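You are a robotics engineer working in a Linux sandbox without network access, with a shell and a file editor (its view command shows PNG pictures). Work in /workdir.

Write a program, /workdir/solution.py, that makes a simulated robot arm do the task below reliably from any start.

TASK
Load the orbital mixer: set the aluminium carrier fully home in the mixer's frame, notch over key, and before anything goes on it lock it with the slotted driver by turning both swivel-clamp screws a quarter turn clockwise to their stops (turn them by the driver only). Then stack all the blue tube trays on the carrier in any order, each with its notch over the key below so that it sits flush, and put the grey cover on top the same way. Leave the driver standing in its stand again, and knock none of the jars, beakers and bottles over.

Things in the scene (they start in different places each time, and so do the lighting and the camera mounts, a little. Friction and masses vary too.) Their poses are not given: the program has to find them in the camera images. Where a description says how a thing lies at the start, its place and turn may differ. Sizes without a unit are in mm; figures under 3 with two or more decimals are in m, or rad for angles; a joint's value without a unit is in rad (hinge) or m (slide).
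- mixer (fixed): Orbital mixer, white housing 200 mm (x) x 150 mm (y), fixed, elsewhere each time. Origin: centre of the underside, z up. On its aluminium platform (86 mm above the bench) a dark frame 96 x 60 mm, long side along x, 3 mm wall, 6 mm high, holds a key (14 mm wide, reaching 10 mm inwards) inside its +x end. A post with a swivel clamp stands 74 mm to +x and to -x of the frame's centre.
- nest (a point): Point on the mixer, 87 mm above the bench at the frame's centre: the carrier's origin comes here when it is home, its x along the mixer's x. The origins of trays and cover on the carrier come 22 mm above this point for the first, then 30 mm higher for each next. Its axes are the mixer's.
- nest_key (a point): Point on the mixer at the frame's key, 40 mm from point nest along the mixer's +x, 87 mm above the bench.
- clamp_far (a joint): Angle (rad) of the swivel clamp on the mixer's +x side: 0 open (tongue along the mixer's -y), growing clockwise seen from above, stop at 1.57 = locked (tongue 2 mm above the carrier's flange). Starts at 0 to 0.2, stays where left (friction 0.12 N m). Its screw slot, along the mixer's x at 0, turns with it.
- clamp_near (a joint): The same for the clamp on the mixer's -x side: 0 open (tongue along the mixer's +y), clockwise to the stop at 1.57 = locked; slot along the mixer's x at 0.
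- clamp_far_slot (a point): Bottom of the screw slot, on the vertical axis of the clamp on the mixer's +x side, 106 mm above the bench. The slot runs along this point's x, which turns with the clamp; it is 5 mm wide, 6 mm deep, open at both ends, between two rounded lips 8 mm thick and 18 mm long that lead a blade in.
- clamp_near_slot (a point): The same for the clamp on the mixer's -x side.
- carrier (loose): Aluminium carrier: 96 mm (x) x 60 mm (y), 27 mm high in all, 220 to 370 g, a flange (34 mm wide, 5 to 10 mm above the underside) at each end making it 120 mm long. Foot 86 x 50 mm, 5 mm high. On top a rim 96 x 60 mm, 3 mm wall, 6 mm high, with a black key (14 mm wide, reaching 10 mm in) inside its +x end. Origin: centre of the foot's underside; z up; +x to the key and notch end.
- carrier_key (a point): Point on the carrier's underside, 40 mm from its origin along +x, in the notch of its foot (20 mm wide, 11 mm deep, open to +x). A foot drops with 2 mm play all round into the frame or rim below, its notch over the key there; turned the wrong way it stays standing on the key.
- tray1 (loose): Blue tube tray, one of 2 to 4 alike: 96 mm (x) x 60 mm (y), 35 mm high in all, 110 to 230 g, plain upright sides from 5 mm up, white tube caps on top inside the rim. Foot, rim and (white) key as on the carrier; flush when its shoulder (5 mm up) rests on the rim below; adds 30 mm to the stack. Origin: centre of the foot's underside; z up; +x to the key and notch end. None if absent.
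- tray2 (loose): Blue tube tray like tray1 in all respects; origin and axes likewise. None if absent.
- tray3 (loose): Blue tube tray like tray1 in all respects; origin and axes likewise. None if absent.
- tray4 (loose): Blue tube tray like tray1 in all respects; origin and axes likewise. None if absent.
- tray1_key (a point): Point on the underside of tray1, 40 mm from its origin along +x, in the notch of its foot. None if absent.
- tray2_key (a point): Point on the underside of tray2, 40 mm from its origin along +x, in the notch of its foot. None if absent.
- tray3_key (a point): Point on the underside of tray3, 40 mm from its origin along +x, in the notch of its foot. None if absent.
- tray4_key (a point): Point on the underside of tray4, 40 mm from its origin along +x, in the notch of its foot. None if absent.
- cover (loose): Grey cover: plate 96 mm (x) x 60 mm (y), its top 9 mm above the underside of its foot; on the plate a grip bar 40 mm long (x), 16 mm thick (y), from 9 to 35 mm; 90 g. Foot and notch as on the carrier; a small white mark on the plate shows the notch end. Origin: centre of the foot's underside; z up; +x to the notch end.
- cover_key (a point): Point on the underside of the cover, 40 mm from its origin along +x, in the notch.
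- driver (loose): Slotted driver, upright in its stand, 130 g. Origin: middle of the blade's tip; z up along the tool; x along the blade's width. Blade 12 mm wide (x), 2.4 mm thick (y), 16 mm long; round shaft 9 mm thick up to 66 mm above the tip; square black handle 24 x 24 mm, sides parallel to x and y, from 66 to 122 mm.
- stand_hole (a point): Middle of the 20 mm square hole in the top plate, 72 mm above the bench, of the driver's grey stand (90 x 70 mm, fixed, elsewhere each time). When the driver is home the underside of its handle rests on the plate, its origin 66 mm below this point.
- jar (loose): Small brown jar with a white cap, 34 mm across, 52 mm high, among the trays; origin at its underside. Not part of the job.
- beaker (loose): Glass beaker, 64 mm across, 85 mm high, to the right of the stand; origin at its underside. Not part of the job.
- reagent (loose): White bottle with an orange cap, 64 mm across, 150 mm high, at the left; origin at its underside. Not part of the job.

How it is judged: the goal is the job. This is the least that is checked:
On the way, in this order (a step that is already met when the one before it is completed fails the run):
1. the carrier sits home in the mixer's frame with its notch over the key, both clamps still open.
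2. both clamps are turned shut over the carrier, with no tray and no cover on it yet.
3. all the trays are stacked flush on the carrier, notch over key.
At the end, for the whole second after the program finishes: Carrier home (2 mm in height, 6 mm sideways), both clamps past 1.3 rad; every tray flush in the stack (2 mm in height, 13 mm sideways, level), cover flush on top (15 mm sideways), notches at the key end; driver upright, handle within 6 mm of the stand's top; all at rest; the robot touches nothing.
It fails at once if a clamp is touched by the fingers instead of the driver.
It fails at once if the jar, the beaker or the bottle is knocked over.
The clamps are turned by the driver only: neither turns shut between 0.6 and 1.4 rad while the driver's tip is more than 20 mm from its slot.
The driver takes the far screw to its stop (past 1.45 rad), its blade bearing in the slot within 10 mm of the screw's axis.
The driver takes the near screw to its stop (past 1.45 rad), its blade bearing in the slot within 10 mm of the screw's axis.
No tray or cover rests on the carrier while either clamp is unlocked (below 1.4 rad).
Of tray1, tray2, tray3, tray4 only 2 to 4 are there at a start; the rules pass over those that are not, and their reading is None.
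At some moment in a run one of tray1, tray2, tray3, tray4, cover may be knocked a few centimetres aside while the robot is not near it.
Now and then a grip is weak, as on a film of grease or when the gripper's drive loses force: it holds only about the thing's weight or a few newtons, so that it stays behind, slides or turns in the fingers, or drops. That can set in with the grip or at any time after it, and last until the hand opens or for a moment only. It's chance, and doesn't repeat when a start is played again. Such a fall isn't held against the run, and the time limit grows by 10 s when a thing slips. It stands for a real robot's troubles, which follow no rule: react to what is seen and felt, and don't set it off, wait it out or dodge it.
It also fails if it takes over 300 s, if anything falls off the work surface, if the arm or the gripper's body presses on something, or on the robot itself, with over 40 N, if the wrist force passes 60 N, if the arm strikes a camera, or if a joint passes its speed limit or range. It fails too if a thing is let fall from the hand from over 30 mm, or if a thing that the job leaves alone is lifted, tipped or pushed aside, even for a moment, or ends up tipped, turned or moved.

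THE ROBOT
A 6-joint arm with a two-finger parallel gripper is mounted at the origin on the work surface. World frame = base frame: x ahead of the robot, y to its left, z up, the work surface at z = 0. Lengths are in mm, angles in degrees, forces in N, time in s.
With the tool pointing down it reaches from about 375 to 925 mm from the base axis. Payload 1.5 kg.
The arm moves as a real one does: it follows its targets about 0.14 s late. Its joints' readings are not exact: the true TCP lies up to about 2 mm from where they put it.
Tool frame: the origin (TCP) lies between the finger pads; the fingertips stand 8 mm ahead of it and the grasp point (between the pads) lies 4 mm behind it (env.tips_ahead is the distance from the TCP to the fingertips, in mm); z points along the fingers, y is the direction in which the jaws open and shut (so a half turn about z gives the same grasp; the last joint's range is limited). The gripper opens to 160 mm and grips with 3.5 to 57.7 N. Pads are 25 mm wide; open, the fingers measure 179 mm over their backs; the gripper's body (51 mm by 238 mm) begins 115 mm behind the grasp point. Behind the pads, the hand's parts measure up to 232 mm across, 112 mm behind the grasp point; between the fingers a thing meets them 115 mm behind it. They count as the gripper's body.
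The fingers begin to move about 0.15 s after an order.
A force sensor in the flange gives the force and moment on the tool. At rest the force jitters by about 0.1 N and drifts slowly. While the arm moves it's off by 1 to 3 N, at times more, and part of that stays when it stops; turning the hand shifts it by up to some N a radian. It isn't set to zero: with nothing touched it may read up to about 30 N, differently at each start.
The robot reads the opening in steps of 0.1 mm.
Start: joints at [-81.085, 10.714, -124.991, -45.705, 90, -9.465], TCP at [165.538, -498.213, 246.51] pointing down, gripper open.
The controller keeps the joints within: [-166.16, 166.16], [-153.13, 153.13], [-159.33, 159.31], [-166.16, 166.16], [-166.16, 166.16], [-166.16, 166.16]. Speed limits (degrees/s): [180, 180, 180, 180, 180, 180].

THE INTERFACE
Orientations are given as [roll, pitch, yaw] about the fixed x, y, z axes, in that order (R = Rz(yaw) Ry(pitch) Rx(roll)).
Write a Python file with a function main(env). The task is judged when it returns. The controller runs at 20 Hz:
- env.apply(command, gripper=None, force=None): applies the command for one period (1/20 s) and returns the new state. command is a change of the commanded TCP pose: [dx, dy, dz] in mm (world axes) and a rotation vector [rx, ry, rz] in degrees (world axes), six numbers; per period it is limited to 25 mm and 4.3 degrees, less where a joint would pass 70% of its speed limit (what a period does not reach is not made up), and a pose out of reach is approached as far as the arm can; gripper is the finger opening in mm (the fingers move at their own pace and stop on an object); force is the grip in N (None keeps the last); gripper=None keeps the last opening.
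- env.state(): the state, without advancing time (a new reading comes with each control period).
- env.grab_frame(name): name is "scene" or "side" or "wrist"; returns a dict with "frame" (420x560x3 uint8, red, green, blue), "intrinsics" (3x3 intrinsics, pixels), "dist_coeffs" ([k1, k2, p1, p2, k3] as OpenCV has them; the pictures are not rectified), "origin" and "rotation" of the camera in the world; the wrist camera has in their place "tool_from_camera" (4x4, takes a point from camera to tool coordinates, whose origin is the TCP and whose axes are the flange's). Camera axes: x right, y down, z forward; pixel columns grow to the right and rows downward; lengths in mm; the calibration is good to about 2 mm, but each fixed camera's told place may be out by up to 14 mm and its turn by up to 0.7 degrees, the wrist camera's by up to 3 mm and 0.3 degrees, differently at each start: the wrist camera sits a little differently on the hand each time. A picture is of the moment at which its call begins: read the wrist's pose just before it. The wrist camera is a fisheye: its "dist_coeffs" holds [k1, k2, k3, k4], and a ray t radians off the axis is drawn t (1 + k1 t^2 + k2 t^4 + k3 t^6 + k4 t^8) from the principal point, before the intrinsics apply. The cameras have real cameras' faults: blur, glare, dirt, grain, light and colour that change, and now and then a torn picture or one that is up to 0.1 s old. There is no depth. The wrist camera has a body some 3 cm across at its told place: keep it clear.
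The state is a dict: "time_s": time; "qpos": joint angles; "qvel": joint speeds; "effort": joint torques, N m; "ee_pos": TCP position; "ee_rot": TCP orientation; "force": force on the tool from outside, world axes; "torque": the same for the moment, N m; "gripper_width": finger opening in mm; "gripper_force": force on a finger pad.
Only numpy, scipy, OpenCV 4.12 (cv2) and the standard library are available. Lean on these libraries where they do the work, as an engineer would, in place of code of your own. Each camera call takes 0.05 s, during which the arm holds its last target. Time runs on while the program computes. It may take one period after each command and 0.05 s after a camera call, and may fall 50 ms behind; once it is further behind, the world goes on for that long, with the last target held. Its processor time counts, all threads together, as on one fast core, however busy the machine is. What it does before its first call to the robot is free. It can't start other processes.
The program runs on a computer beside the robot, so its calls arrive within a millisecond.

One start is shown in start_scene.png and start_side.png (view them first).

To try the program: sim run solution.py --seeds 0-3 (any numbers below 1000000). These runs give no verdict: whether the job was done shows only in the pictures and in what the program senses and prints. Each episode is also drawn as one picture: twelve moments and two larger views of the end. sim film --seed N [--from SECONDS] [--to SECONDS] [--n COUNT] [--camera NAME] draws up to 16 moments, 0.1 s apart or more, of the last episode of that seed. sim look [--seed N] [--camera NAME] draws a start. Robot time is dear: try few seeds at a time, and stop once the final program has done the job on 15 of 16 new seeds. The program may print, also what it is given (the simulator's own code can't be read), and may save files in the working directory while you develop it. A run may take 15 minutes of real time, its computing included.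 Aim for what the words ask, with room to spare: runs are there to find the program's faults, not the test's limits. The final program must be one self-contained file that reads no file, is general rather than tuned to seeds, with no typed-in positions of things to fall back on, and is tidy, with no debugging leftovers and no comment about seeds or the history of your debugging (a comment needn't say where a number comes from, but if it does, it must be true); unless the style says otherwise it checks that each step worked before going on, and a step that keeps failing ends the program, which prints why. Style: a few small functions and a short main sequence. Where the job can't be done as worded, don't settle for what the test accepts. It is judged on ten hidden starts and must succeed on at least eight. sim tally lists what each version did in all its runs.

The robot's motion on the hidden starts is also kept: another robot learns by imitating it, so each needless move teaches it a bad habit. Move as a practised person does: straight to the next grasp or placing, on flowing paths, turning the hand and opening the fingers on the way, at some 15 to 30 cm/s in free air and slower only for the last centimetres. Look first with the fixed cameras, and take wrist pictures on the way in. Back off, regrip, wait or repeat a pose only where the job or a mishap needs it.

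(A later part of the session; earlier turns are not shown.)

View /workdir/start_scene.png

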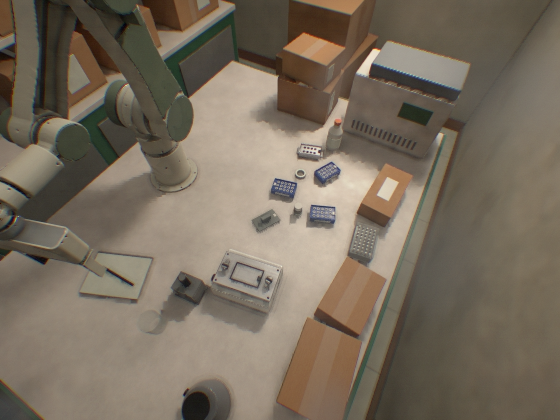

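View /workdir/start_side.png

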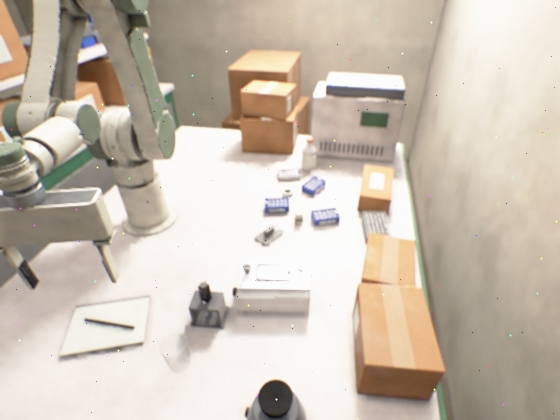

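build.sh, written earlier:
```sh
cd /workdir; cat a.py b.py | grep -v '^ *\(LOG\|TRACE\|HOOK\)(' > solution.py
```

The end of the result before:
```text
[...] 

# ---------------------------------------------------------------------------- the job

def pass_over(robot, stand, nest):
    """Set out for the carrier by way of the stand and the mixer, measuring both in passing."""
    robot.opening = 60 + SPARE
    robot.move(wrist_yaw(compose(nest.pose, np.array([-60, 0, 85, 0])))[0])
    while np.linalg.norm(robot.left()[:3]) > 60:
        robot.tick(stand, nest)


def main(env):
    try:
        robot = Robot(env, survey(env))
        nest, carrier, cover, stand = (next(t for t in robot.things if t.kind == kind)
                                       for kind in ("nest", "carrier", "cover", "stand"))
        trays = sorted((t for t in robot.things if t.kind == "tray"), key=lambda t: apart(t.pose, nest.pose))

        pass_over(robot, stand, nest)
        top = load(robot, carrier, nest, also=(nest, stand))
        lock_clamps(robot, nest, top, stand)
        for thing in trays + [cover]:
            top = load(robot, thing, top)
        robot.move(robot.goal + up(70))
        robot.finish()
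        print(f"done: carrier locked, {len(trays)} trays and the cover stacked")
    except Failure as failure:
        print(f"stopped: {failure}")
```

```bash
cd /workdir && bash build.sh; wc solution.py; sed -n 1,330p solution.py
```

```bash
cd /workdir && sed -n 331,700p solution.py
```

```bash
cd /workdir && sed -n '701,1200p' solution.py
```

```text
 1062  6605 51648 solution.py
"""Load the orbital mixer: seat the carrier, lock both clamps, stack the trays, put the cover on.

A pose is (x, y, z, yaw) in mm and degrees; the hand always points down.  The scene camera finds
everything roughly, the wrist camera measures it on the way in, and every landing is felt for.
"""
import copy

import cv2
import numpy as np
from scipy import ndimage
from scipy.spatial.transform import Rotation

cv2.setNumThreads(1)


class Failure(Exception):
    """A step of the job could not be done."""


class Mishap(Exception):
    """A try at a step went wrong in a way that another try can mend."""


# ---------------------------------------------------------------------------- geometry

def turn(yaw):
    c, s = np.cos(np.radians(yaw)), np.sin(np.radians(yaw))
    return np.array([[c, -s, 0], [s, c, 0], [0, 0, 1]])


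def wrap(angle):
    return (angle + 180) % 360 - 180


def minus(a, b):
    return np.r_[np.subtract(a[:3], b[:3]), wrap(a[3] - b[3])]


def compose(a, b):
    """The pose b, given in the frame of a, in the frame that a is given in."""
    return np.r_[a[:3] + turn(a[3]) @ b[:3], a[3] + b[3]]


def invert(a):
    return -np.r_[turn(-a[3]) @ a[:3], a[3]]


def up(height):
    return np.array([0, 0, height, 0.0])


def apart(a, b):
    return np.hypot(a[0] - b[0], a[1] - b[1])


# ---------------------------------------------------------------------------- what things look like
# A model is a table of edge points: x, y, z, outward normal (2), sign (+1: brighter outside,
# -1: darker outside), when the edge shows (always, or as its wall faces the camera or not),
# the slope of that wall, and the part it belongs to.
ALWAYS, FRONT, BACK = 0, 1, -1


def ring(x, y, z, radius, sign, n=8, shows=ALWAYS):
    a = np.arange(n) * 2 * np.pi / n
    return [(x + radius * c, y + radius * s, z, c, s, sign, shows, 0) for c, s in zip(np.cos(a), np.sin(a))]


def rectangle(x, z, length, width, sign, pitch=6, shows=ALWAYS, flare=0):
    def along(size):
        n = int(size / pitch)
        return (np.arange(n) + 0.5 - n / 2) * size / (n + 1)
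    ends = [(x + s * length / 2, v, z, s, 0, sign, shows, flare) for s in (-1, 1) for v in along(width)]
    return ends + [(x + u, s * width / 2, z, 0, s, sign, shows, flare) for s in (-1, 1) for u in along(length)]


def dots(xs, ys, z, radius, sign):
    return [p for x in xs for y in ys for p in ring(x, y, z, radius, sign)]


def key(x, z, length, width, sign):
    """A key or mark.  Its sides count threefold: they are what tells this end from the other."""
    edges = rectangle(x, z, length, width, sign, 2.5)
    return edges + 2 * [p for p in edges if p[4]]


def dark_block(length, width, bottom, top, pitch):
    return rectangle(0, top, length, width, 1, pitch, BACK) + rectangle(0, bottom, length, width, 1, pitch, FRONT)


def model(*parts):
    return np.array([(*edge, i) for i, part in enumerate(parts) for edge in part], float)


MODELS = {
    "nest": model(rectangle(0, 2, 98, 62, 1) + [p for p in rectangle(0, 2, 88, 52, -1) if p[0] < 43 or abs(p[1]) > 9],
                  [p for p in key(39.7, 2, 10, 15, 1) if p[3] < 1],
                  dots((-88, 88), (-46.7, 46.7), -0.5, 3, 1)),
    "carrier": model(dots((-27, -11, 5, 21), (-12, 12), 21.4, 4.5, 1), key(39.7, 26, 7.6, 14, 1)),
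    "tray": model(dots(np.arange(-2, 3) * 15.75 - 3, (-16.7, 0, 16.7), 31, 6.2, -1),
                  key(39.4, 35, 9, 15, -1), dark_block(95, 58, 5, 35, 4)),
    "cover": model(dark_block(96, 60, 5, 9, 6), key(38, 9, 9, 14, -1)),
    "stand": model(rectangle(0, 72, 79, 58, 1, 4, BACK, 0.08) + rectangle(0, 3, 90, 70, 1, 6, FRONT, 0.08),
                   [p for p in rectangle(0, 72, 64, 58, -1, 8, FRONT) if p[4]], ring(0, 0, 128, 10.5, -1, 16)),
    "jar": model(ring(0, 0, 52, 16, -1, 16), ring(0, 0, 30, 17, -1, 24, FRONT), ring(0, 0, 10, 17, 1, 24, FRONT)),
    "tape": model(ring(0, 0, 18, 13, 1, 16), ring(0, 0, 18, 23, -1, 16)),
    "bottle": model(ring(0, 0, 145, 16, -1, 24)),
}
FAINT = {"stand": 0.25, "bottle": 0.5}  # edges weaker than this count for less: these two are told by their contrast


# ---------------------------------------------------------------------------- vision

CELL = 2.5  # mm per pixel of the top views that are searched
BENCH, BENCH_REACH = np.array([540, 0, 0.0]), (210, 520)  # the part of the bench in front of the arm


class Picture:
    """A camera frame with its place; for the wrist camera also the hand's axes and place, and the boxes
    about the hand that block the view."""

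    def __init__(self, shot, rot, origin, tool=None, hand=None, blind=()):
        self.rgb = shot["frame"].astype(np.float32)
        self.grey = np.sqrt(cv2.transform(self.rgb, np.array([[0.5, 0.5, 0]])) + 4)
        self.lens = shot["intrinsics"], shot["dist_coeffs"]
        self.rot, self.origin, self.tool, self.hand, self.blind = rot, origin, tool, hand, blind

    def redness(self):
        return (self.rgb[..., 0] + 20) / (self.rgb[..., 1] + 20)

    def blueness(self, pose):
        """How much bluer the top of a tray at this pose would be than the bench, near it and at large."""
        def blue(points):
            colours = cv2.remap(self.rgb, self.project(points).astype(np.float32), None, cv2.INTER_LINEAR) + 20
            return np.log(colours[..., 2] / colours[..., :2].mean(2))
        grid = np.mgrid[-80:81:4, -80:81:4, 0:1].T[0]
        near = blue(grid @ turn(pose[3]).T + pose[:3] + [0, 0, 30])
        return np.percentile(near[11:30, 7:34], 90) - max(np.percentile(near, 30), np.median(blue(BENCH + 2 * grid)))

    def project(self, points):
        local = ((points - self.origin) @ self.rot).reshape(-1, 1, 3)
        local[..., 2] = np.maximum(local[..., 2], 1)
        camera = cv2 if self.hand is None else cv2.fisheye
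        return camera.projectPoints(local, np.zeros(3), np.zeros(3), *self.lens)[0].reshape(*points.shape[:-1], 2)

    def edges(self, kind, pose):
        """The model's edge points in view, their normals (to the bright side) and parts; the share not hidden."""
        m, rot = MODELS[kind], turn(pose[3])
        points, normals = m[:, :3] @ rot.T + pose[:3], m[:, 3:5] @ rot[:, :2].T
        shown = m[:, 6] * np.sum((self.origin - points) * np.c_[normals[:, :2], m[:, 7]], 1) >= 0
        free = shown.copy()
        if len(self.blind):
            back = turn(self.hand[3])
            eye, rays = (self.origin - self.hand[:3]) @ back, (points - self.origin) @ back + 1e-9
            cuts = (np.array(self.blind)[:, :, None] - eye) / rays
            enter, leave = cuts.min(1).max(2), cuts.max(1).min(2)
            free &= ~np.any((enter < leave) & (enter < 1) & (leave > 0), 0)
        return points[free], (normals * m[:, 5:6])[free], m[free, 8], free.sum() / shown.sum()

    def plan(self, image, corner, size, z, cell):
        """The image as seen from straight above, true to scale at height z."""
        x, y = np.meshgrid(*(c + cell * (8 * np.arange(n // 8) + 3.5) for c, n in zip(corner, size)))
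        pixels = self.project(np.dstack([x, y, np.full_like(x, z)])).astype(np.float32)
        return cv2.remap(image, cv2.resize(pixels, size), None, cv2.INTER_CUBIC, borderMode=cv2.BORDER_REPLICATE)


def match(pic, kind, centre, reach, yaws):
    """How well the model's edge directions match, for each yaw and each cell within `reach` of `centre`."""
    m = MODELS[kind]
    z = centre[2] + np.median(m[:, 2])
    half = int((np.hypot(m[:, 0], m[:, 1]).max() + 0.7 * np.abs(m[:, 2] + centre[2] - z).max()) / CELL) + 2
    size = tuple(8 * int(np.ceil((r / CELL + half + 1) / 4)) for r in reach)
    corner = centre[:2] - CELL * np.array(size) / 2
    plan = pic.plan(pic.redness() if kind == "bottle" else pic.grey, corner, size, z, CELL)
    plan = cv2.GaussianBlur(plan / np.percentile(plan, 70), (0, 0), 0.7)
    slope = np.dstack([cv2.Sobel(plan, -1, 1, 0), cv2.Sobel(plan, -1, 0, 1)])
    steepness = np.linalg.norm(slope, axis=2, keepdims=True)
    slope /= np.hypot(steepness, 3 * np.percentile(steepness, 25) + FAINT.get(kind, 0.025))
    scores = []
    for yaw in yaws:
        points, normals, *_ = pic.edges(kind, np.r_[centre[:3], yaw])
        flat = pic.origin + (points - pic.origin) * (z - pic.origin[2]) / (points[:, 2:] - pic.origin[2])
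        col, row = np.clip(np.rint((flat[:, :2] - centre[:2]) / CELL).astype(int) + half, 0, 2 * half).T
        stamp = np.zeros((2 * half + 1, 2 * half + 1, 2), np.float32)
        np.add.at(stamp, (row, col), normals[:, :2] / max(len(points), 1))
        scores.append(cv2.matchTemplate(slope, stamp, cv2.TM_CCORR))
    (nx, ny), mx, my = (int(r / CELL) for r in reach), size[0] // 2 - half, size[1] // 2 - half
    return np.array(scores)[:, my - ny:my + ny + 1, mx - nx:mx + nx + 1]


def peaks(scores, centre, yaws):
    """The local bests of a match as (score, pose), best first."""
    best, which = scores.max(0), scores.argmax(0)
    cells = np.argwhere(best == cv2.dilate(best, np.ones((15, 15))))
    offsets = CELL * (cells - np.array(best.shape) // 2)[:, ::-1]
    found = [(best[r, c], np.r_[centre[:2] + offset, centre[2], yaws[which[r, c]]])
             for (r, c), offset in zip(cells, offsets)]
    return sorted(found, key=lambda f: -f[0])


def search(pic, kind, centre, reach, yaws):
    return peaks(match(pic, kind, centre, reach, yaws), centre, yaws)


def fit(pic, kind, pose):
    """Pull the model's edges onto the picture's: pose, its covariance, and the share of edges that agree."""
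    pose = np.array(pose, float)
    for span in (4, 2.5, 2, 2):
        points, normals, parts, _ = pic.edges(kind, pose)
        if len(points) < 20:
            return pose, None, 0
        steps = np.linspace(-span - 0.5, span + 0.5, int(4 * span) + 3)
        at, ahead = pic.project(np.stack([points, points + normals]))
        pixels = at[:, None] + (ahead - at)[:, None] * steps[:, None]
        profile = cv2.remap(pic.grey, pixels.astype(np.float32), None, cv2.INTER_CUBIC).astype(float)
        slope = np.maximum(profile[:, 2:] - profile[:, :-2], 1e-4)
        offset = slope ** 4 @ steps[1:-1] / np.sum(slope ** 4, 1)
        strength = slope.max(1)
        weight = strength ** 2 / (strength ** 2 + (0.25 * np.percentile(strength, 75)) ** 2 + 0.03 ** 2)
        rays = points - pic.origin
        # Unknowns: x, y, z, yaw, and for each part how far bright bleeds into dark.
        rows = np.c_[normals[:, :2], -np.sum(normals * rays, 1) / rays[:, 2],
                     np.radians(np.cross(points - pose[:3], normals)[:, 2]), parts[:, None] == np.arange(3)]
        change = np.zeros(7)
        for scale in (span, span / 2, span / 3):
            weighted = rows.T * weight / (1 + ((offset - rows @ change) / scale) ** 2)
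            cov = np.linalg.inv(weighted @ rows + np.diag([0.01, 0.01, 0.02, 0.01, 0.5, 0.5, 0.5]))
            change = cov @ weighted @ offset
        pose += change[:4]
    return pose, cov[:4, :4], np.mean(weight * (np.abs(offset - rows @ change) < 0.8))


# ---------------------------------------------------------------------------- keeping track of things

ALL_ROUND, AHEAD = np.arange(-180, 180, 6), np.arange(-45, 46, 3)
LEAST_SCORE = {"nest": 0.45, "carrier": 0.6, "tray": 0.55, "cover": 0.62, "stand": 0.2}


class Thing:
    """Something whose pose is known to within a few millimetres, and is refined from wrist pictures."""
    held, memory, blur = False, 20, 1

    def __init__(self, kind, pose):
        self.kind, self.pose, self.expected = kind, np.array(pose, float), np.array(pose, float)
        self.doubt = np.array([100, 100, 0.3, 100])  # of the expected pose
        self.sightings, self.misses, self.agreed = [], 0, 0

    def spot(self, pic, others):
        return search(pic, self.kind, self.expected, (12, 12), self.expected[3] + np.array([-4, 0, 4]))[0]

    def sight(self, pic, mount, others):
        """Measure the thing in a wrist picture; returns whether that worked."""
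        if pic.edges(self.kind, self.pose)[3] < 0.5 or np.linalg.norm(pic.origin - self.pose[:3]) > 420:
            return False
        score, pose = self.spot(pic, others)
        pose, cov, share = fit(pic, self.kind, pose)
        if score < LEAST_SCORE[self.kind] or share < 0.4 or abs(pose[2] - self.pose[2]) > 25:
            self.misses += 1
            return False
        # How an error of the camera's mount (shift in mm, turn in degrees) moves this measurement.
        ray = pose[:3] + [0, 0, np.median(MODELS[self.kind][:, 2])] - pic.origin
        effect = np.zeros((4, 6))
        effect[:3, :3], effect[3, 3:] = pic.tool, pic.tool[2]
        effect[:3, 3:] = np.radians(np.cross(pic.tool.T, ray).T)
        spread = self.blur * max(1, np.linalg.norm(ray) / 200) ** 3
        whiten = np.linalg.inv(np.linalg.cholesky(0.5 * cov + np.diag([0.1, 0.1, 0.5, 0.1]) ** 2)) / spread
        self.sightings = self.sightings[1 - self.memory:] + [(pose - effect @ mount, effect, whiten)]
        latest = self.seen(mount)[:3]
        self.misses, self.agreed = 0, self.support(latest[0], latest)
        return True

    def seen(self, mount):
        """The poses at which it has been sighted, the latest first."""
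        return [raw + effect @ mount for raw, effect, _ in self.sightings[::-1]]

    def support(self, pose, poses):
        return sum(np.abs(minus(pose, other) / [3, 3, 8, 3]).max() < self.blur for other in poses)


class Rough(Thing):
    """Something known only roughly.  Stale or torn pictures disagree: its pose follows the majority of sightings."""
    jury = 20

    def sight(self, pic, mount, others):
        if not super().sight(pic, mount, others):
            return False
        poses = self.seen(mount)[:self.jury]
        self.pose = max([self.pose, *poses], key=lambda pose: self.support(pose, poses))
        return True


class Loose(Rough):
    """Something found by the scene camera: it may be some centimetres off, or the other way round."""

    def __init__(self, kind, pose):
        super().__init__(kind, pose)
        if kind != "nest":  # it can move, so only the latest sightings count
            self.memory, self.jury = 5, 3

    def spot(self, pic, others):
        lost = self.misses > 1 and self.kind != "nest"
        yaws = ALL_ROUND if lost else self.pose[3] + np.array([-5, 0, 5, 175, 180, 185])
        scores = match(pic, self.kind, self.pose, (85, 85) if lost else (35, 35), yaws)
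        scores[np.abs(wrap(yaws - self.pose[3])) > 135] -= 0.05
        rivals = [t for t in others if t.kind == self.kind and t is not self and abs(t.pose[2] - self.pose[2]) < 12]
        own = (found for found in peaks(scores, self.pose, yaws) if all(apart(found[1], t.pose) > 45 for t in rivals))
        return next(own, (0, self.pose))


class Stand(Rough):
    """The driver's stand.  Shadows look much like it, so the matches of all pictures are pooled."""
    memory, jury, blur, votes, count = 12, 3, 3, 0, 0

    def spot(self, pic, others):
        self.votes, self.count = self.votes + match(pic, "stand", self.expected, (45, 45), AHEAD), self.count + 1
        score, pose = peaks(self.votes, self.expected, AHEAD)[0]
        self.votes = ndimage.shift(self.votes, np.r_[0, (self.expected - pose)[1::-1] / CELL], order=0, mode="nearest")
        self.expected = pose
        return score / self.count, pose


class Held(Thing):
    """Something in the fingers; its pose is in the frame of the hand, midway between the pads."""
    held, memory, squeeze = True, 8, 22

    def __init__(self, kind, pose, width):
        super().__init__(kind, [pose[0], 0, pose[2], 90 * round(pose[3] / 90)])
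        self.doubt, self.as_gripped = np.array([3, 0.15, 0.3, 0.5]), self.pose.copy()
        self.height, self.width, self.slid = -pose[2], width, False

    def regripped(self):
```

```text
        return Held(self.kind, self.as_gripped, self.width)

    def sight(self, pic, mount, others):
        seen = super().sight(pic, mount, others)
        if len(self.sightings) > 2 and self.kind != "cover":  # the plain cover does not show its distance well
            height = np.median(self.seen(mount)[:3], 0)[2]
            if height < self.expected[2] - 3.5:
                self.pose[2] = self.expected[2] = height
                self.sightings, self.slid = self.sightings[-2:], True
        return seen


class HeldDriver:
    """The driver in the fingers, gripped `height` above its tip, and known by the outline of its handle."""
    kind, held, sightings, width, squeeze = "driver", True, (), 24, 35

    def __init__(self, shift, height):
        self.pose, self.height, self.slid = np.array([shift, 0, -height, 0.0]), height, False
        self.from_camera, self.votes, self.slides = None, 0, [0, 0]

    def regripped(self):
        return HeldDriver(self.pose[0], self.height)

    def contrast(self, pic, shifts, slides):
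        """How sharp the handle's upper rear and lower front edges are, if it is shifted forward or has slid down."""
        total = 0
        for x, z in ((-10.7, 122), (10.7, 66)):
            points = np.broadcast_arrays(x + shifts[:, None, None] + np.array([[-0.8], [0.8]]),
                                         np.arange(-4, 5, 2), z - self.height - slides[:, None, None])
            pixels = pic.project(np.stack(points, -1)).astype(np.float32).reshape(len(shifts), -1, 2)
            rear, front = np.log(cv2.remap(pic.grey, pixels, None, cv2.INTER_CUBIC)).reshape(-1, 2, 5).mean(2).T
            total = total + np.sqrt(np.maximum((front - rear) * np.sign(x), 0))
        return total

    def sight(self, pic, mount, others):
        if self.from_camera is None:  # shifts count from the camera, whose place on the hand is still being refined
            self.from_camera = self.pose[0] - pic.origin[0] + np.arange(-6, 6.1, 0.2)
        shifts, slides = self.from_camera + pic.origin[0], np.arange(0, 42, 1.0)
        shifted = self.contrast(pic, shifts, np.zeros_like(shifts))
        self.votes = self.votes + shifted ** 4 * (not self.slid)
        shift = shifts[self.votes.argmax()] if self.votes.any() else self.pose[0]
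        slid = self.contrast(pic, np.full_like(slides, shift), slides)
        moved = abs(shifts[shifted.argmax()] - shift) > 2.5
        self.slides.append(slides[slid.argmax()] * (slid.max() > max(0.55, shifted.max() + 0.05 - 0.1 * moved)))
        slide = np.median(self.slides[-3:]) * (np.median(self.slides[-3:]) > 4)
        self.pose, self.slid = np.array([shift, 0, -self.height - slide, 0]), self.slid or slide > 0
        return True


def adjust(things, mount):
    """Robust least squares over all sightings: updates the things' poses, returns the wrist camera's mount error."""
    things = [t for t in things if t.sightings]
    size = 6 + 4 * len(things)
    info, pull = np.zeros((size, size)), np.zeros(size)
    info[:6, :6] = np.diag(1 / np.array([2.2, 2.2, 1.7, 0.2, 0.2, 0.7]) ** 2)
    pull[:6] = -info[:6, :6] @ mount
    rows, errors = [], []
    for i, thing in enumerate(things):
        own = slice(6 + 4 * i, 10 + 4 * i)
        info[own, own], pull[own] = np.diag(thing.doubt ** -2), minus(thing.expected, thing.pose) / thing.doubt ** 2
        for raw, effect, whiten in thing.sightings:
            rows.append(np.zeros((4, size)))
            rows[-1][:, :6], rows[-1][:, own] = -whiten @ effect, whiten
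            errors.append(whiten @ minus(raw + effect @ mount, thing.pose))
    rows, errors, change = np.array(rows), np.array(errors), np.zeros(size)
    for scale in (12, 6, 3, 3):
        weight = 1 / (1 + np.sum((errors - rows @ change) ** 2, 1) / scale ** 2) ** 2
        weighted = (rows * weight[:, None, None]).reshape(-1, size).T
        change = np.linalg.solve(info + weighted @ rows.reshape(-1, size), pull + weighted @ errors.ravel())
    for thing, step in zip(things, change[6:].reshape(-1, 4)):
        thing.pose = thing.pose + step
    return mount + change[:6]


# ---------------------------------------------------------------------------- the first look

NEST_HEIGHT = 87
ROUND = ("bottle", "tape", "jar")
KEEP_OFF = {"nest": 120, "carrier": 62, "tray": 62, "cover": 60, "stand": 120, "bottle": 75, "tape": 30, "jar": 25}


def fixed_picture(env, name):
    shots = [env.grab_frame(name) for _ in range(3)]
    shot = dict(shots[0], frame=np.median([s["frame"] for s in shots], 0))
    return Picture(shot, Rotation.from_euler("xyz", shot["rotation"], degrees=True).as_matrix(), shot["origin"])


def find(scene, kind, known, least=0.2, side=None):
    """The poses, best first, at which the scene camera shows a kind of thing on the bench, clear of those known."""
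    centre = BENCH + [0, 60 * (kind == "bottle"), NEST_HEIGHT * (kind == "nest")]
    yaws = [0] if kind in ROUND else AHEAD if kind == "stand" else ALL_ROUND
    for score, pose in search(scene, kind, centre, BENCH_REACH, yaws):
        if score < least or any(apart(pose, t.pose) < max(KEEP_OFF[kind], KEEP_OFF.get(t.kind, 0)) for t in known):
            continue
        next_tray = min((apart(pose, t.pose) for t in known if t.kind == "tray"), default=1000)
        if kind == "tray" and score < 0.6:  # glare can wash out a tray's top, but it stays blue
            if next_tray < 105 or score + scene.blueness(pose) + side.blueness(pose) < 0.75:
                continue
        if kind == "jar" and next_tray > 230:
            continue
        yield pose


def survey(env):
    scene, side, things = fixed_picture(env, "scene"), fixed_picture(env, "side"), []
    for kind in KEEP_OFF:
        for _, pose in zip(range(4 if kind == "tray" else 1), find(scene, kind, things, side=side)):
            things.append((Stand if kind == "stand" else Loose)(kind, pose))
        if kind not in ROUND and not any(t.kind == kind for t in things):
            raise Failure(f"the scene camera shows no {kind}")
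    return things


# ---------------------------------------------------------------------------- the room things take up

SIZE = {"carrier": (120, 60, 27), "tray": (96, 60, 35), "cover": (96, 60, 35), "driver": (24, 24, 122)}
OUTLINES = {kind: np.array(edges)[:, :3] for kind, edges in {
    "nest": rectangle(0, 0, 204, 154, 0, 9) + rectangle(0, 5, 96, 60, 0, 9) + dots((-74, 74), (0,), 25, 12, 0),
    "carrier": rectangle(0, 27, 96, 60, 0) + rectangle(0, 10, 120, 34, 0),
    "tray": rectangle(0, 35, 96, 60, 0),
    "cover": rectangle(0, 9, 96, 60, 0) + rectangle(0, 35, 40, 16, 0),
    "stand": rectangle(0, 72, 90, 70, 0, 9) + ring(0, 0, 72, 14, 0),
    "driver": rectangle(0, 124, 24, 24, 0),
    "bottle": ring(0, 0, 150, 19, 0, 12) + ring(0, 0, 125, 34, 0, 16),
    "tape": ring(0, 0, 22, 29, 0, 20) + ring(0, 0, 22, 19, 0, 12) + ring(0, 0, 22, 8, 0, 6),
    "jar": ring(0, 0, 52, 21, 0, 12) + ring(0, 0, 52, 8, 0, 6),
}.items()}


def hand_boxes(opening, held=None):
    """Boxes (low corner, high corner) around the fingers, the gripper's body and what it holds."""
    gap = opening / 2
    boxes = [[(-13, gap, -8), (13, gap + 12, 119)], [(-13, -gap - 12, -8), (13, -gap, 119)],
             [(-25, -119, 116), (25, 119, 185)]]
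    if held:
        length, width, height = SIZE[held.kind]
        half = np.abs(turn(held.pose[3])) @ [length / 2, width / 2, 0]
        boxes.append([held.pose[:3] - half, held.pose[:3] + half + [0, 0, height]])
    return boxes


def clearance(hands, boxes, things):
    """For each pose of the hand, the least gap between its boxes and the things."""
    hands, (low, high) = np.array(hands), np.array(boxes).transpose(1, 0, 2)[:, :, None, None]
    tops = np.vstack([OUTLINES[t.kind] @ turn(t.pose[3]).T + t.pose[:3] for t in things])
    tops = tops[np.min(np.linalg.norm(tops[:, None, :2] - hands[::3, :2], axis=2), 1) < 190]
    local = (tops - hands[:, None, :3]) @ np.array([turn(yaw) for yaw in hands[:, 3]])
    gaps = np.maximum((low - local).max(3), (local - high)[..., :2].max(3))
    return gaps.min((0, 2), initial=100)


# ---------------------------------------------------------------------------- the arm

PERIOD = 0.05
START = np.array([165.538, -498.213, 246.51, -71.62])  # the arm's commanded start pose
CRUISE, RISE, SINK, CREEP = 260, 200, 170, 14          # mm/s
TURN_RATE = 62                                         # degrees/s
WRIST_RANGE, WRIST_OFFSET = 162, 86.3                  # the last joint's usable range; its axis off the arm's plane
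GENTLE, FIRMEST = 5, 57                                # grip, N


def wrist_yaw(pose):
    """The pose with its yaw unwrapped into the last joint's turn, and how much of the joint's range is left."""
    base = np.degrees(np.arctan2(pose[1], pose[0]) - np.arcsin(WRIST_OFFSET / np.hypot(pose[0], pose[1])))
    joint = wrap(pose[3] - base)
    return np.r_[pose[:3], base + joint], WRIST_RANGE - abs(joint)


class Stroke:
    """A smooth displacement.  The hand's path is the sum of strokes that overlap in time."""

    def __init__(self, shift, start, speed=CRUISE, ramp=0.45, rate=TURN_RATE):
        cruise = max(np.linalg.norm(shift[:3]) / speed, abs(shift[3]) / rate)
        self.shift, self.start = shift, start
        self.ramp = min(ramp, max(np.sqrt(cruise * ramp), 0.2))
        self.length = max(cruise, self.ramp) + self.ramp

    def left(self, time):
        def area(t):  # under a raised-cosine step in speed
            u = np.clip(t / self.ramp, 0, 1)
            return self.ramp * (u - np.sin(np.pi * u) / np.pi) / 2 + np.maximum(t - self.ramp, 0)
        t, cruise = np.minimum(time - self.start, self.length), self.length - self.ramp
        return np.multiply.outer(1 - (area(t) - area(t - cruise)) / cruise, self.shift)


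class Robot:
    def __init__(self, env, things):
        self.env, self.state = env, env.state()
        self.sent, self.goal, self.strokes = START.copy(), START.copy(), []
        self.clock, self.ticks = 0.0, 0
        self.opening, self.next_opening, self.squeeze = 160, None, GENTLE
        self.things, self.held = things, None     # what stands around, and what is in the fingers
        self.measured, self.mount = [], np.zeros(6)
        self.surveyed = {t: t.pose.copy() for t in things}

    @property
    def pose(self):
        return np.r_[self.state["ee_pos"], self.sent[3] + wrap(self.state["ee_rot"][2] - self.sent[3])]

    @property
    def width(self):
        return self.state["gripper_width"]

    @property
    def weak(self):
        return self.state["gripper_force"] < 0.95 * self.squeeze

    def left(self, later=0):
        """What remains of the planned path."""
        return sum((s.left(self.clock + later) for s in self.strokes), np.zeros(4))

    def sideways_left(self):
        return np.abs(self.left()[[0, 1, 3]]).max()

    def move(self, goal, delay=0, **pace):
        self.strokes.append(Stroke(goal - self.goal, self.clock + delay, **pace))
        self.goal = np.array(goal, float)

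    def steer(self, goal):
        """Bend the path so that it ends at `goal`."""
        self.move(self.goal + minus(goal, self.goal), speed=120, rate=30)

    def halt(self):
        self.goal, self.strokes = self.sent.copy(), []

    def travel(self, goal, opening=None):
        """Up, across and down to `goal`, with the corners cut as far as the things around allow."""
        goal, start = wrist_yaw(goal)[0], self.goal.copy()
        boxes = hand_boxes(self.width, self.held) + (hand_boxes(opening) if opening else [])
        across = Stroke((goal - start) * [1, 1, 0, 1], 0)
        times = np.linspace(0, across.length, 30)
        path = goal - across.left(times)
        between = np.all([np.abs(path - end)[:, [0, 1, 3]].max(1) > 2.5 for end in (start, goal)], 0)

        def clear(heights):
            path[:, 2] = heights
            return not between.any() or clearance(path[between], boxes, self.things).min() > 12

        top = max(start[2], goal[2])
        while not clear(top):
            top += 8
        rise, sink = Stroke(up(top - start[2]), 0, RISE), Stroke(up(goal[2] - top), 0, SINK)
        wait = next(d for d in np.arange(0, rise.length + 0.5, 0.1)
                    if clear(top - rise.left(times + d)[:, 2]))
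        early = next(d for d in np.r_[np.arange(min(sink.length - 0.2, across.length), 0, -0.1), 0]
                     if clear(goal[2] - rise.left(times + wait)[:, 2] - sink.left(times - across.length + d)[:, 2]))
        if opening:  # the fingers move once they have left what stood between them
            self.next_opening = self.clock + wait + 0.15, opening
        self.move(start + rise.shift, speed=RISE)
        self.move(self.goal + across.shift, wait)
        self.move(goal, wait + across.length - early, speed=SINK)

    def tick(self, *watched):
        """One control period.  While watched things are near, every third is followed by a wrist picture."""
        self.ticks += 1
        watched = [t for t in watched if t.held or apart(self.sent, t.pose) < 290]
        period = PERIOD * (1.5 if watched and self.ticks % 3 != 1 else 1)  # makes up for the picture's period
        ahead = self.left() - self.left(period)
        longest = min(24, apart(self.sent, (0, 0)) / 26)  # near the base the joints have to turn faster
        self.clock += period / max(1, np.linalg.norm(ahead[:3]) / longest, abs(ahead[3]) / 4.2)
        if self.next_opening and self.clock >= self.next_opening[0]:
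            self.opening, self.next_opening = self.next_opening[1], None
        if self.held and (self.held.slid or self.weak):
            self.held.slid, self.squeeze = True, FIRMEST
        step = self.goal - self.left() - self.sent
        step /= max(1, np.linalg.norm(step[:3]) / 25, abs(step[3]) / 4.3)
        self.state = self.env.apply([*step[:3], 0, 0, step[3]], gripper=self.opening, force=self.squeeze)
        self.sent += step
        self.strokes = [s for s in self.strokes if s.start + s.length > self.clock]
        return bool(watched) and self.ticks % 3 == 2 and self.look(*watched)

    def finish(self, *watched):
        while self.strokes:
            self.tick(*watched)

    def wrist_picture(self, shot, of_held=False):
        """The picture placed in the world or, for looking at what is held, in the frame of the hand."""
        angles, place = ((180, 0, 0), np.zeros(3)) if of_held else (self.state["ee_rot"], self.state["ee_pos"])
        tool, told = Rotation.from_euler("xyz", angles, degrees=True).as_matrix(), shot["tool_from_camera"]
        rot = tool @ Rotation.from_rotvec(self.mount[3:], degrees=True).as_matrix() @ told[:3, :3]
        blind = np.array(hand_boxes(self.width, None if of_held else self.held)) + [[-2, -1, 0], [2, 1, 0]]
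        return Picture(shot, rot, place + tool @ (told[:3, 3] + self.mount[:3]), tool, np.r_[place, angles[2]], blind)

    def look(self, *watched):
        """Take a wrist picture and update the watched things; returns whether any of them was seen."""
        self.state = self.env.state()
        shot = self.env.grab_frame("wrist")
        seen = [t for t in watched if t.sight(self.wrist_picture(shot, t.held), self.mount, self.things)]
        self.state = self.env.state()
        if any(t.sightings for t in seen):
            self.measured += [t for t in seen if t not in self.measured]
            self.mount = adjust(self.measured, self.mount)
            self.realign()
        return bool(seen)

    def distrust(self, thing):
        """A thing may have been nudged: from now on its old sightings only serve the camera's calibration."""
        self.measured.append(copy.copy(thing))
        thing.sightings, thing.doubt = [], np.array([1.5, 1.5, 0.3, 1.5])
        thing.expected = np.r_[thing.pose[:2], thing.expected[2], thing.pose[3]]

    def realign(self):
        """Take the scene camera's error, as the nest and the carrier show it, out of the places it gave."""
        marks = [t for t in self.surveyed if t.kind in ("nest", "carrier") and t.agreed > 1]
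        for thing, pose in self.surveyed.items():
            if marks and not thing.sightings:
                thing.pose[:2] = pose[:2] + np.average([(t.pose - self.surveyed[t])[:2] for t in marks], 0,
                                                       [1 / (apart(pose, self.surveyed[t]) + 1) for t in marks])

    def push(self, height, speed=CREEP):
        """Creep down as far as `height`; stops on contact and returns whether there was any."""
        self.move(np.r_[self.goal[:2], height, self.goal[3]], speed=speed, ramp=0.1)
        forces, spare = [self.state["force"][2]], 5
        while spare:
            self.tick()
            spare -= not self.strokes
            forces.append(self.state["force"][2])
            if forces[-1] - np.median(forces) > (4 if len(forces) > 7 else 10):
                self.halt()
                self.goal[2] = self.pose[2] + 0.2
                return True
        return False

    def grip(self, held):
        """Close the fingers on a thing."""
        self.opening, self.next_opening, self.squeeze = 0, None, held.squeeze
        for count in range(20):
            before = self.width
            self.tick()
            if count > 3 and abs(self.width - before) < 0.3:
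                break
        if abs(self.width - held.width) > 2:
            raise Mishap(f"the fingers closed to {self.width:.0f} mm, not {held.width} mm")
        self.held = held

    def open(self, opening, *watched):
        self.opening, self.held = opening, None
        for _ in range(20):
            self.tick(*watched)
            if abs(self.width - opening) < 4:
                break


def reach(robot, thing, hand, width, hover, also=()):
    """Bring the open fingers around a thing, measuring it on the way in; `hand` says where to grip it now."""
    def outdated():
        moved = max(apart(t.pose, pose) for t, pose in planned.items())
        return max(moved, abs(wrap(thing.pose[3] - planned[thing][3]))) > 12

    planned, patience, thing.agreed = None, 30, 0
    while planned is None or outdated() or thing.agreed < 2 or thing.misses or robot.sideways_left() > 3:
        if planned is None or outdated():
            planned = {t: t.pose.copy() for t in (thing, *also)}
            robot.travel(hand(replan=True) + up(hover), width() + SPARE)
        if robot.tick(thing, *also) and not outdated():
            robot.steer(hand() + up(hover))
        patience -= not robot.strokes
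        if patience < 0 or not thing.sightings and thing.misses > 4 and robot.sideways_left() < 40:
            raise Mishap(f"the {thing.kind} is not to be seen where it was")
    while robot.next_opening or abs(robot.width - robot.opening) > 30:
        robot.tick()
    robot.move(robot.goal - up(hover), speed=150)
    while robot.left()[2] < -45:
        if robot.tick(thing):
            if apart(hand(), robot.goal) > 5:
                robot.halt()
                return reach(robot, thing, hand, width, hover)
            robot.steer(hand())
    force = robot.state["force"][2]
    while robot.strokes:
```

```text
        robot.tick()
        if robot.state["force"][2] > force + 12:  # a fingertip has met something: stay above it
            robot.halt()
            robot.steer(robot.pose + up(4))
            robot.finish()


def regrip(robot, hand):
    """Lower what is held until it stands, and take a fresh grip with the hand at `hand`."""
    held = robot.held
    print(f"{held.kind}: the grip is weak")
    robot.halt()
    robot.push(hand[2], 25)
    robot.open(held.width + 10)
    robot.move(hand, speed=80)
    robot.finish()
    robot.grip(held.regripped())


def lift(robot):
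    """Draw what is held straight up from where it stands, and grip it anew if the grip gives."""
    rest = np.r_[robot.goal[:2], robot.pose[2], robot.goal[3]]
    for _ in range(3):
        robot.move(rest + up(24), speed=60)
        while robot.left()[2] > (2 if robot.held.kind == "driver" else 10) and not robot.held.slid:
            robot.tick(robot.held)
        if not robot.held.slid:
            return
        regrip(robot, rest)
    raise Failure(f"the {robot.held.kind} keeps sliding out of the fingers")


def carry(robot, hand, above, *watched):
    """Take what is held to `above` mm over `hand()`, watching it and the place it goes to."""
    def goal():
        return hand() + up(above + 14 * robot.held.slid)

    robot.travel(goal())
    while np.abs(robot.left()).max() > 0.7:
        nearing = 2 < robot.sideways_left() < 260 or robot.sideways_left() <= 2 and robot.left()[2] < -25
        robot.tick(*[robot.held, *watched] * int(nearing or robot.held.slid))
        if np.abs(minus(goal(), robot.goal)).max() > (1 if robot.held.slid else 0.05):
            robot.steer(goal())
        if robot.width < robot.held.width - 4:
            raise Mishap(f"the {robot.held.kind} slipped from the fingers")


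def settle(robot, hand, tries, seated, speed=CREEP):
    """Lower onto `hand`, and while `seated` denies it, lift and try again with the next of the offsets."""
    for offset in [None, *tries]:
        if offset:
            robot.move(robot.goal + up(3))
            robot.move(np.r_[compose(hand, np.array(offset))[:2], robot.goal[2], hand[3] + offset[3]], delay=0.25)
            robot.finish()
        slide = -robot.held.pose[2] - robot.held.height
        touched = robot.push(hand[2] - 4 - max(slide, 0) - 2 * robot.held.slid, speed)
        if seated(robot.pose[2] - hand[2]):
            return touched
    return None


# ---------------------------------------------------------------------------- carrier, trays and cover

HOVER, SPARE = 70, 16  # height of the last look above a grip; how much wider than a thing the fingers open
STEP = {"nest": 0, "carrier": 22, "tray": 30}  # from a thing's origin to that of the next one on it
EDGE_HEIGHT = {"carrier": 27, "tray": 35, "cover": 9}
AROUND = [(2.4 * x, 2.4 * y, 0, 0) for x, y in ((-1, 0), (1, 0), (0, 1), (0, -1), (-1, 1), (-1, -1), (1, -1), (1, 1))]
# Ways to grip a thing: turn of the hand against it, height, width, shifts along the pads.
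GRIPS = {"carrier": [(0, 17, 60, (0, -8, 8, -16, 16, -24, 24))],
         "tray": [(0, 18, 60, (0, -8, 8, -16, 16, -24, 24)), (90, 22, 96, (0, -10, 10))],
         "cover": [(0, 21, 16, (0,)), (90, 21, 40, (0,))]}


def seat_on(below):
    return np.r_[below.pose[:2], below.expected[2] + STEP[below.kind], below.pose[3]]


def choose_grip(robot, thing, seat):
    """The hand's pose in the thing's frame, and the grip's width: clear of the neighbours, with little turning."""
    others, options = [t for t in robot.things if t is not thing], []
    for angle, height, width, shifts in GRIPS[thing.kind]:
        grips = [compose(np.array([0, 0, height, angle + flip]), np.array([shift, 0, 0, 0]))
                 for flip in (0, 180) for shift in shifts]
        gaps = clearance([compose(thing.pose, g) for g in grips], hand_boxes(width + SPARE), others)
        for grip, gap in zip(grips, gaps):
            (here, room_here), (there, room_there) = (wrist_yaw(compose(p, grip)) for p in (thing.pose, seat))
            turning = abs(here[3] - robot.sent[3]) + abs(there[3] - here[3]) + 0.7 * abs(there[3])
            cramped = max(0, 12 - gap) ** 2 + max(0, 382 - apart(here, (0, 0))) ** 2
            cost = turning + 2 * angle + 3 * np.hypot(*grip[:2]) + 5 * cramped
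            if min(room_here, room_there) > 0:
                options.append((cost, grip, width))
    if not options:
        raise Failure(f"the wrist cannot turn far enough to take the {thing.kind}")
    return min(options, key=lambda o: o[0])[1:]


def pick(robot, thing, below, also):
    choice = []

    def hand(replan=False):
        if replan:
            choice[:] = choose_grip(robot, thing, seat_on(below))
        return compose(thing.pose, choice[0])

    # One of the neighbours may have been knocked to where a finger is to go.
    near = [t for t in robot.things if isinstance(t, Loose) and t.kind in GRIPS and 0 < apart(t.pose, thing.pose) < 180]
    reach(robot, thing, hand, lambda: choice[1], HOVER, [*also, *near])
    robot.grip(Held(thing.kind, compose(invert(robot.pose), thing.pose) * [1, 0, 1, 1], choice[1]))
    robot.things.remove(thing)
    lift(robot)
    robot.held.slid = thing.pose[2] > 15  # off the bench, only the camera has told its height


def put_back(robot, hand):
    """Set a thing that hangs askew in the fingers down where it came from."""
    carry(robot, lambda: hand, 5)
    robot.held, robot.squeeze = None, GENTLE
    for _ in range(20):
        if not robot.push(hand[2] - 24, 25) or robot.pose[2] < hand[2] - 18:
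            break
    raise Mishap("it had turned in the fingers")


def feels_flush(robot, thing):
    """Touch the top edges of a thing just set down; returns whether they are as low as they should be."""
    top = thing.expected[2] + EDGE_HEIGHT[thing.kind] + robot.env.tips_ahead
    robot.move(np.r_[robot.goal[:2], top + 10, robot.goal[3]], speed=120)
    robot.finish()
    robot.open(52 if abs(np.sin(np.radians(robot.goal[3] - thing.pose[3]))) < 0.7 else 88)
    touched = robot.push(top - 3)
    return touched and robot.pose[2] < top + 0.8


def place(robot, below, came_from):
    """Carry the held thing over `below`, lower it until it sits, let go, and check that it does."""
    held = robot.held

    def hand():
        return compose(seat_on(below), invert(held.pose))

    def seated(height):
        if height > 4.3 and not held.slid:  # it stands on the rim, unless it has slid down in the fingers
            for _ in range(3):
                robot.look(held)
        return height < 4.3 or held.slid

    if apart(robot.pose, hand()) < 40:  # after a miss: move aside for a fresh look at the seat that it hides
        carry(robot, lambda: compose(seat_on(below), compose(np.array([0, 100, 0, 0]), invert(held.pose))), 25, below)
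        for _ in range(5):
            robot.look(below)
    carry(robot, hand, 16 if held.kind == "cover" else 8, below)
    if held.misses > 3 and came_from is not None:
        put_back(robot, came_from)
    goal = hand()
    felt = settle(robot, goal, AROUND, seated)
    felt = felt and not held.slid and abs(robot.pose[2] - goal[2]) < 1.5
    placed = Thing(held.kind, np.r_[compose(robot.pose, held.pose)[:2], seat_on(below)[2:]])
    robot.open(held.width + SPARE, placed)
    for _ in range(4):
        if placed.agreed < 2:
            robot.look(placed)
    error = compose(invert(seat_on(below)), placed.pose)
    if np.abs(error[[0, 1, 3]]).max() > 4.5 or not (felt or feels_flush(robot, placed)):
        raise Mishap(f"the {held.kind} does not sit flush")
    robot.things.append(placed)
    robot.distrust(placed)
    return placed


def find_again(robot, kind, seat):
    """Stop, let go, and look for a thing that has gone astray: first close by, then all over the bench."""
    robot.halt()
    robot.open(max(robot.width + SPARE * (robot.width > 10 and not robot.opening), robot.opening))
    robot.move(robot.goal + up(45))
    for _ in range(3):
        robot.finish()
        robot.open(max(robot.width, 76))
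        pic, centre = robot.wrist_picture(robot.env.grab_frame("wrist")), compose(robot.pose, np.array([40, 0, 0, 0]))
        found = sorted((f for z in {0, 30, NEST_HEIGHT, seat[2] - 30, seat[2]} if z < robot.pose[2]
                        for f in search(pic, kind, np.r_[centre[:2], z], (120, 130), ALL_ROUND)[:4]),
                       key=lambda f: -f[0] - 0.03 * (f[1][2] == 0))
        for i, (score, pose) in enumerate(found):
            known = any(t.kind == kind and np.abs(pose - t.pose)[:3].max() < 25 for t in robot.things)
            if score > LEAST_SCORE[kind] + 0.08 and not known and all(apart(pose, p) > 45 for _, p in found[:i]):
                height = fit(pic, kind, pose)[0][2]
                return Loose(kind, np.r_[pose[:2], np.clip(height, pose[2] + 3, pose[2] + 8) * (height > 15), pose[3]])
        for pose in find(fixed_picture(robot.env, "scene"), kind, robot.things, 0.6):
            return Loose(kind, pose)
        back = compose(robot.goal, np.array([-70, 0, 35, 0]))
        robot.travel(back if 400 < apart(back, (0, 0)) < 800 else robot.goal + up(60))
    raise Failure(f"the {kind} is lost: it lies nowhere upright")


def load(robot, thing, below, also=()):
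    """Put a thing on `below`; returns it in its new place."""
    for attempt in range(5):
        try:
            pick(robot, thing, below, also)
            return place(robot, below, robot.goal.copy() if attempt < 2 else None)
        except Mishap as mishap:
            print(f"{thing.kind}: {mishap}")
            robot.things = [t for t in robot.things if t is not thing]
            thing = find_again(robot, thing.kind, seat_on(below))
            robot.things.append(thing)
    raise Failure(f"the {thing.kind} could not be put in place in five tries")


# ---------------------------------------------------------------------------- the clamps

DRIVER_HOME = 6                 # height of the blade's tip in the stand
DRIVER_GRIP = 86                # height of the grip above the tip
SLOT_HEIGHT, SLOT_OUT = 19, 74  # the slots' bottom above the nest, and out from it
STOP_TORQUE = 0.045             # N m more than it takes to turn a screw
GIVE = 0.15                     # mm per period that the hand yields to each N m that tilts the driver


def take_driver(robot, stand, twist):
    """Grip the driver in its stand.  The pads close gently and slide down the handle, which squares it to them."""
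    def hand(replan=False):
        return stand.pose + [0, 0, DRIVER_HOME + DRIVER_GRIP + 20, twist]

    driver = Thing("driver", stand.pose + up(DRIVER_HOME))
    robot.things.append(driver)
    try:
        reach(robot, stand, hand, lambda: 34, 38)
    finally:
        robot.things.remove(driver)
    robot.opening, robot.squeeze = 0, GENTLE
    robot.move(robot.goal - up(24), delay=0.1, speed=50, ramp=0.25)
    robot.finish()
    robot.goal[2] = robot.pose[2]  # stop pressing, and let the arm spring back
    for _ in range(4):
        robot.tick()
    robot.grip(HeldDriver(0, robot.pose[2] - DRIVER_HOME))


def enter_slot(robot, hand, angle, others, carrier):
    """Set the blade into a slot that lies at `angle` or one of the `others`, and have the driver firmly in hand."""
    lift(robot)
    carry(robot, lambda: hand(angle), 10, carrier)
    unloaded, tries = robot.state["torque"], [(0, 0, 0, angle - other) for other in others]
    if settle(robot, hand(angle), tries, lambda height: height < 3 or robot.held.slid or not others) is None:
        raise Failure("the blade does not go into the slot")
    height = robot.pose[2] - NEST_HEIGHT - SLOT_HEIGHT
    if robot.weak or height > DRIVER_GRIP + 12:
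        regrip(robot, robot.goal + up(robot.held.height - height))
    elif robot.held.slid or height > robot.held.height + 2:
        robot.held = HeldDriver(robot.held.pose[0], height)
    return unloaded


def at_stop(readings):
    """Whether the last of the readings (angle, torque) rise above the trend that the sensor's drift gives."""
    if readings[-1, 0] < 115:
        return False
    trend = np.polyfit(*readings[(readings[:, 0] > 65) & (readings[:, 0] < 113)].T, 1)
    return np.median(readings[-3:, 1] - np.polyval(trend, readings[-3:, 0])) > STOP_TORQUE


def turn_screw(robot, nest, side, carrier):
    """Turn the screw on the nest's +x or -x side clockwise until its stop is felt."""
    def hand(angle):
        slot = compose(nest.pose, np.array([SLOT_OUT * side, 0, 0, -angle]))
        return compose(np.r_[slot[:2], NEST_HEIGHT + SLOT_HEIGHT, slot[3]], invert(robot.held.pose))

    def turned():
        return wrap(nest.pose[3] - robot.pose[3])

    angle, others = 6, []  # midway between the angles at which a clamp starts
    for _ in range(3):
        unloaded = enter_slot(robot, hand, angle, others, carrier)
        # The blade's play and the give of the grip add some 25 degrees to the screw's quarter turn.
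        robot.move(robot.goal + hand(108) - hand(turned()) + up(0.5), ramp=0.3, rate=70)
        robot.move(robot.goal + hand(130) - hand(108), delay=robot.strokes[-1].length - 0.3, rate=20, ramp=0.3)
        readings, stopped = [], False
        while robot.strokes and not stopped:
            robot.tick()
            tilt = robot.state["torque"] - unloaded
            along, across = turn(robot.pose[3]).T[:2]  # along the slot the blade is held, or it would creep out
            robot.goal[:3] += across * np.clip(GIVE * tilt @ along, -0.3, 0.3)
            readings.append((turned(), tilt[2]))
            stopped = at_stop(np.array(readings))
        angle, off_axis = turned(), apart(robot.pose, hand(turned()))
        stopped &= off_axis < 9 and robot.width < 26
        robot.halt()
        robot.move(np.r_[robot.goal[:3], robot.pose[3] + 18])  # takes the load off the blade
        while robot.left()[3] > 3:
            robot.tick()
        robot.distrust(carrier)
        if stopped:
            return
        print(f"clamp: no clean stop after {angle:.0f} degrees")
        angle, others = 85, [58, 32, 6]
    raise Failure("a clamp does not turn to its stop")


def return_driver(robot, stand):
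    def hand():
        return compose(stand.pose + up(DRIVER_HOME), invert(robot.held.pose))

    lift(robot)
    carry(robot, hand, 72)  # the tip is just above the hole
    along = [(x, 0, 0, 0) for x in (-6, 6, -12, 12)]
    if settle(robot, hand() + up(64), along, lambda height: height < -1, speed=35) is None:
        raise Failure("the driver does not go into its stand")
    robot.move(hand() + up(5 + 14 * robot.held.slid), speed=120)
    while robot.left()[2] < -0.7 and not robot.weak:
        robot.tick()
    robot.halt()
    robot.push(hand()[2] - 4 - 10 * robot.held.slid)
    if robot.pose[2] > hand()[2] + 6 + 14 * robot.held.slid:
        raise Failure("the driver is not home in its stand")
    robot.open(44)


def lock_clamps(robot, nest, carrier, stand):
    sides = [1, -1]
    for twist in (0, 20, -20, 0):
        try:
            take_driver(robot, stand, twist)
            while sides:
                turn_screw(robot, nest, sides[0], carrier)
                sides.pop(0)
            return_driver(robot, stand)
            robot.things.append(Thing("driver", stand.pose + up(DRIVER_HOME)))
            return
        except Mishap as mishap:
            print(f"driver: {mishap}")
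            robot.halt()
            robot.open(50)
            if apart(robot.pose, stand.pose) > 15:
                raise Failure("the driver has fallen")
    raise Failure("the driver could not be taken from its stand in four tries")


# ---------------------------------------------------------------------------- the job

def pass_over(robot, stand, nest):
    """Set out for the carrier by way of the stand and the mixer, measuring both in passing."""
    robot.opening = 60 + SPARE
    robot.move(wrist_yaw(compose(nest.pose, np.array([-60, 0, 85, 0])))[0])
    while np.linalg.norm(robot.left()[:3]) > 60:
        robot.tick(stand, nest)


def main(env):
    try:
        robot = Robot(env, survey(env))
        nest, carrier, cover, stand = (next(t for t in robot.things if t.kind == kind)
                                       for kind in ("nest", "carrier", "cover", "stand"))
        trays = sorted((t for t in robot.things if t.kind == "tray"), key=lambda t: apart(t.pose, nest.pose))

        pass_over(robot, stand, nest)
        top = load(robot, carrier, nest, also=(nest, stand))
        lock_clamps(robot, nest, top, stand)
        for thing in trays + [cover]:
            top = load(robot, thing, top)
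        robot.move(robot.goal + up(70))
        robot.finish()
        print(f"done: carrier locked, {len(trays)} trays and the cover stacked")
    except Failure as failure:
        print(f"stopped: {failure}")
```

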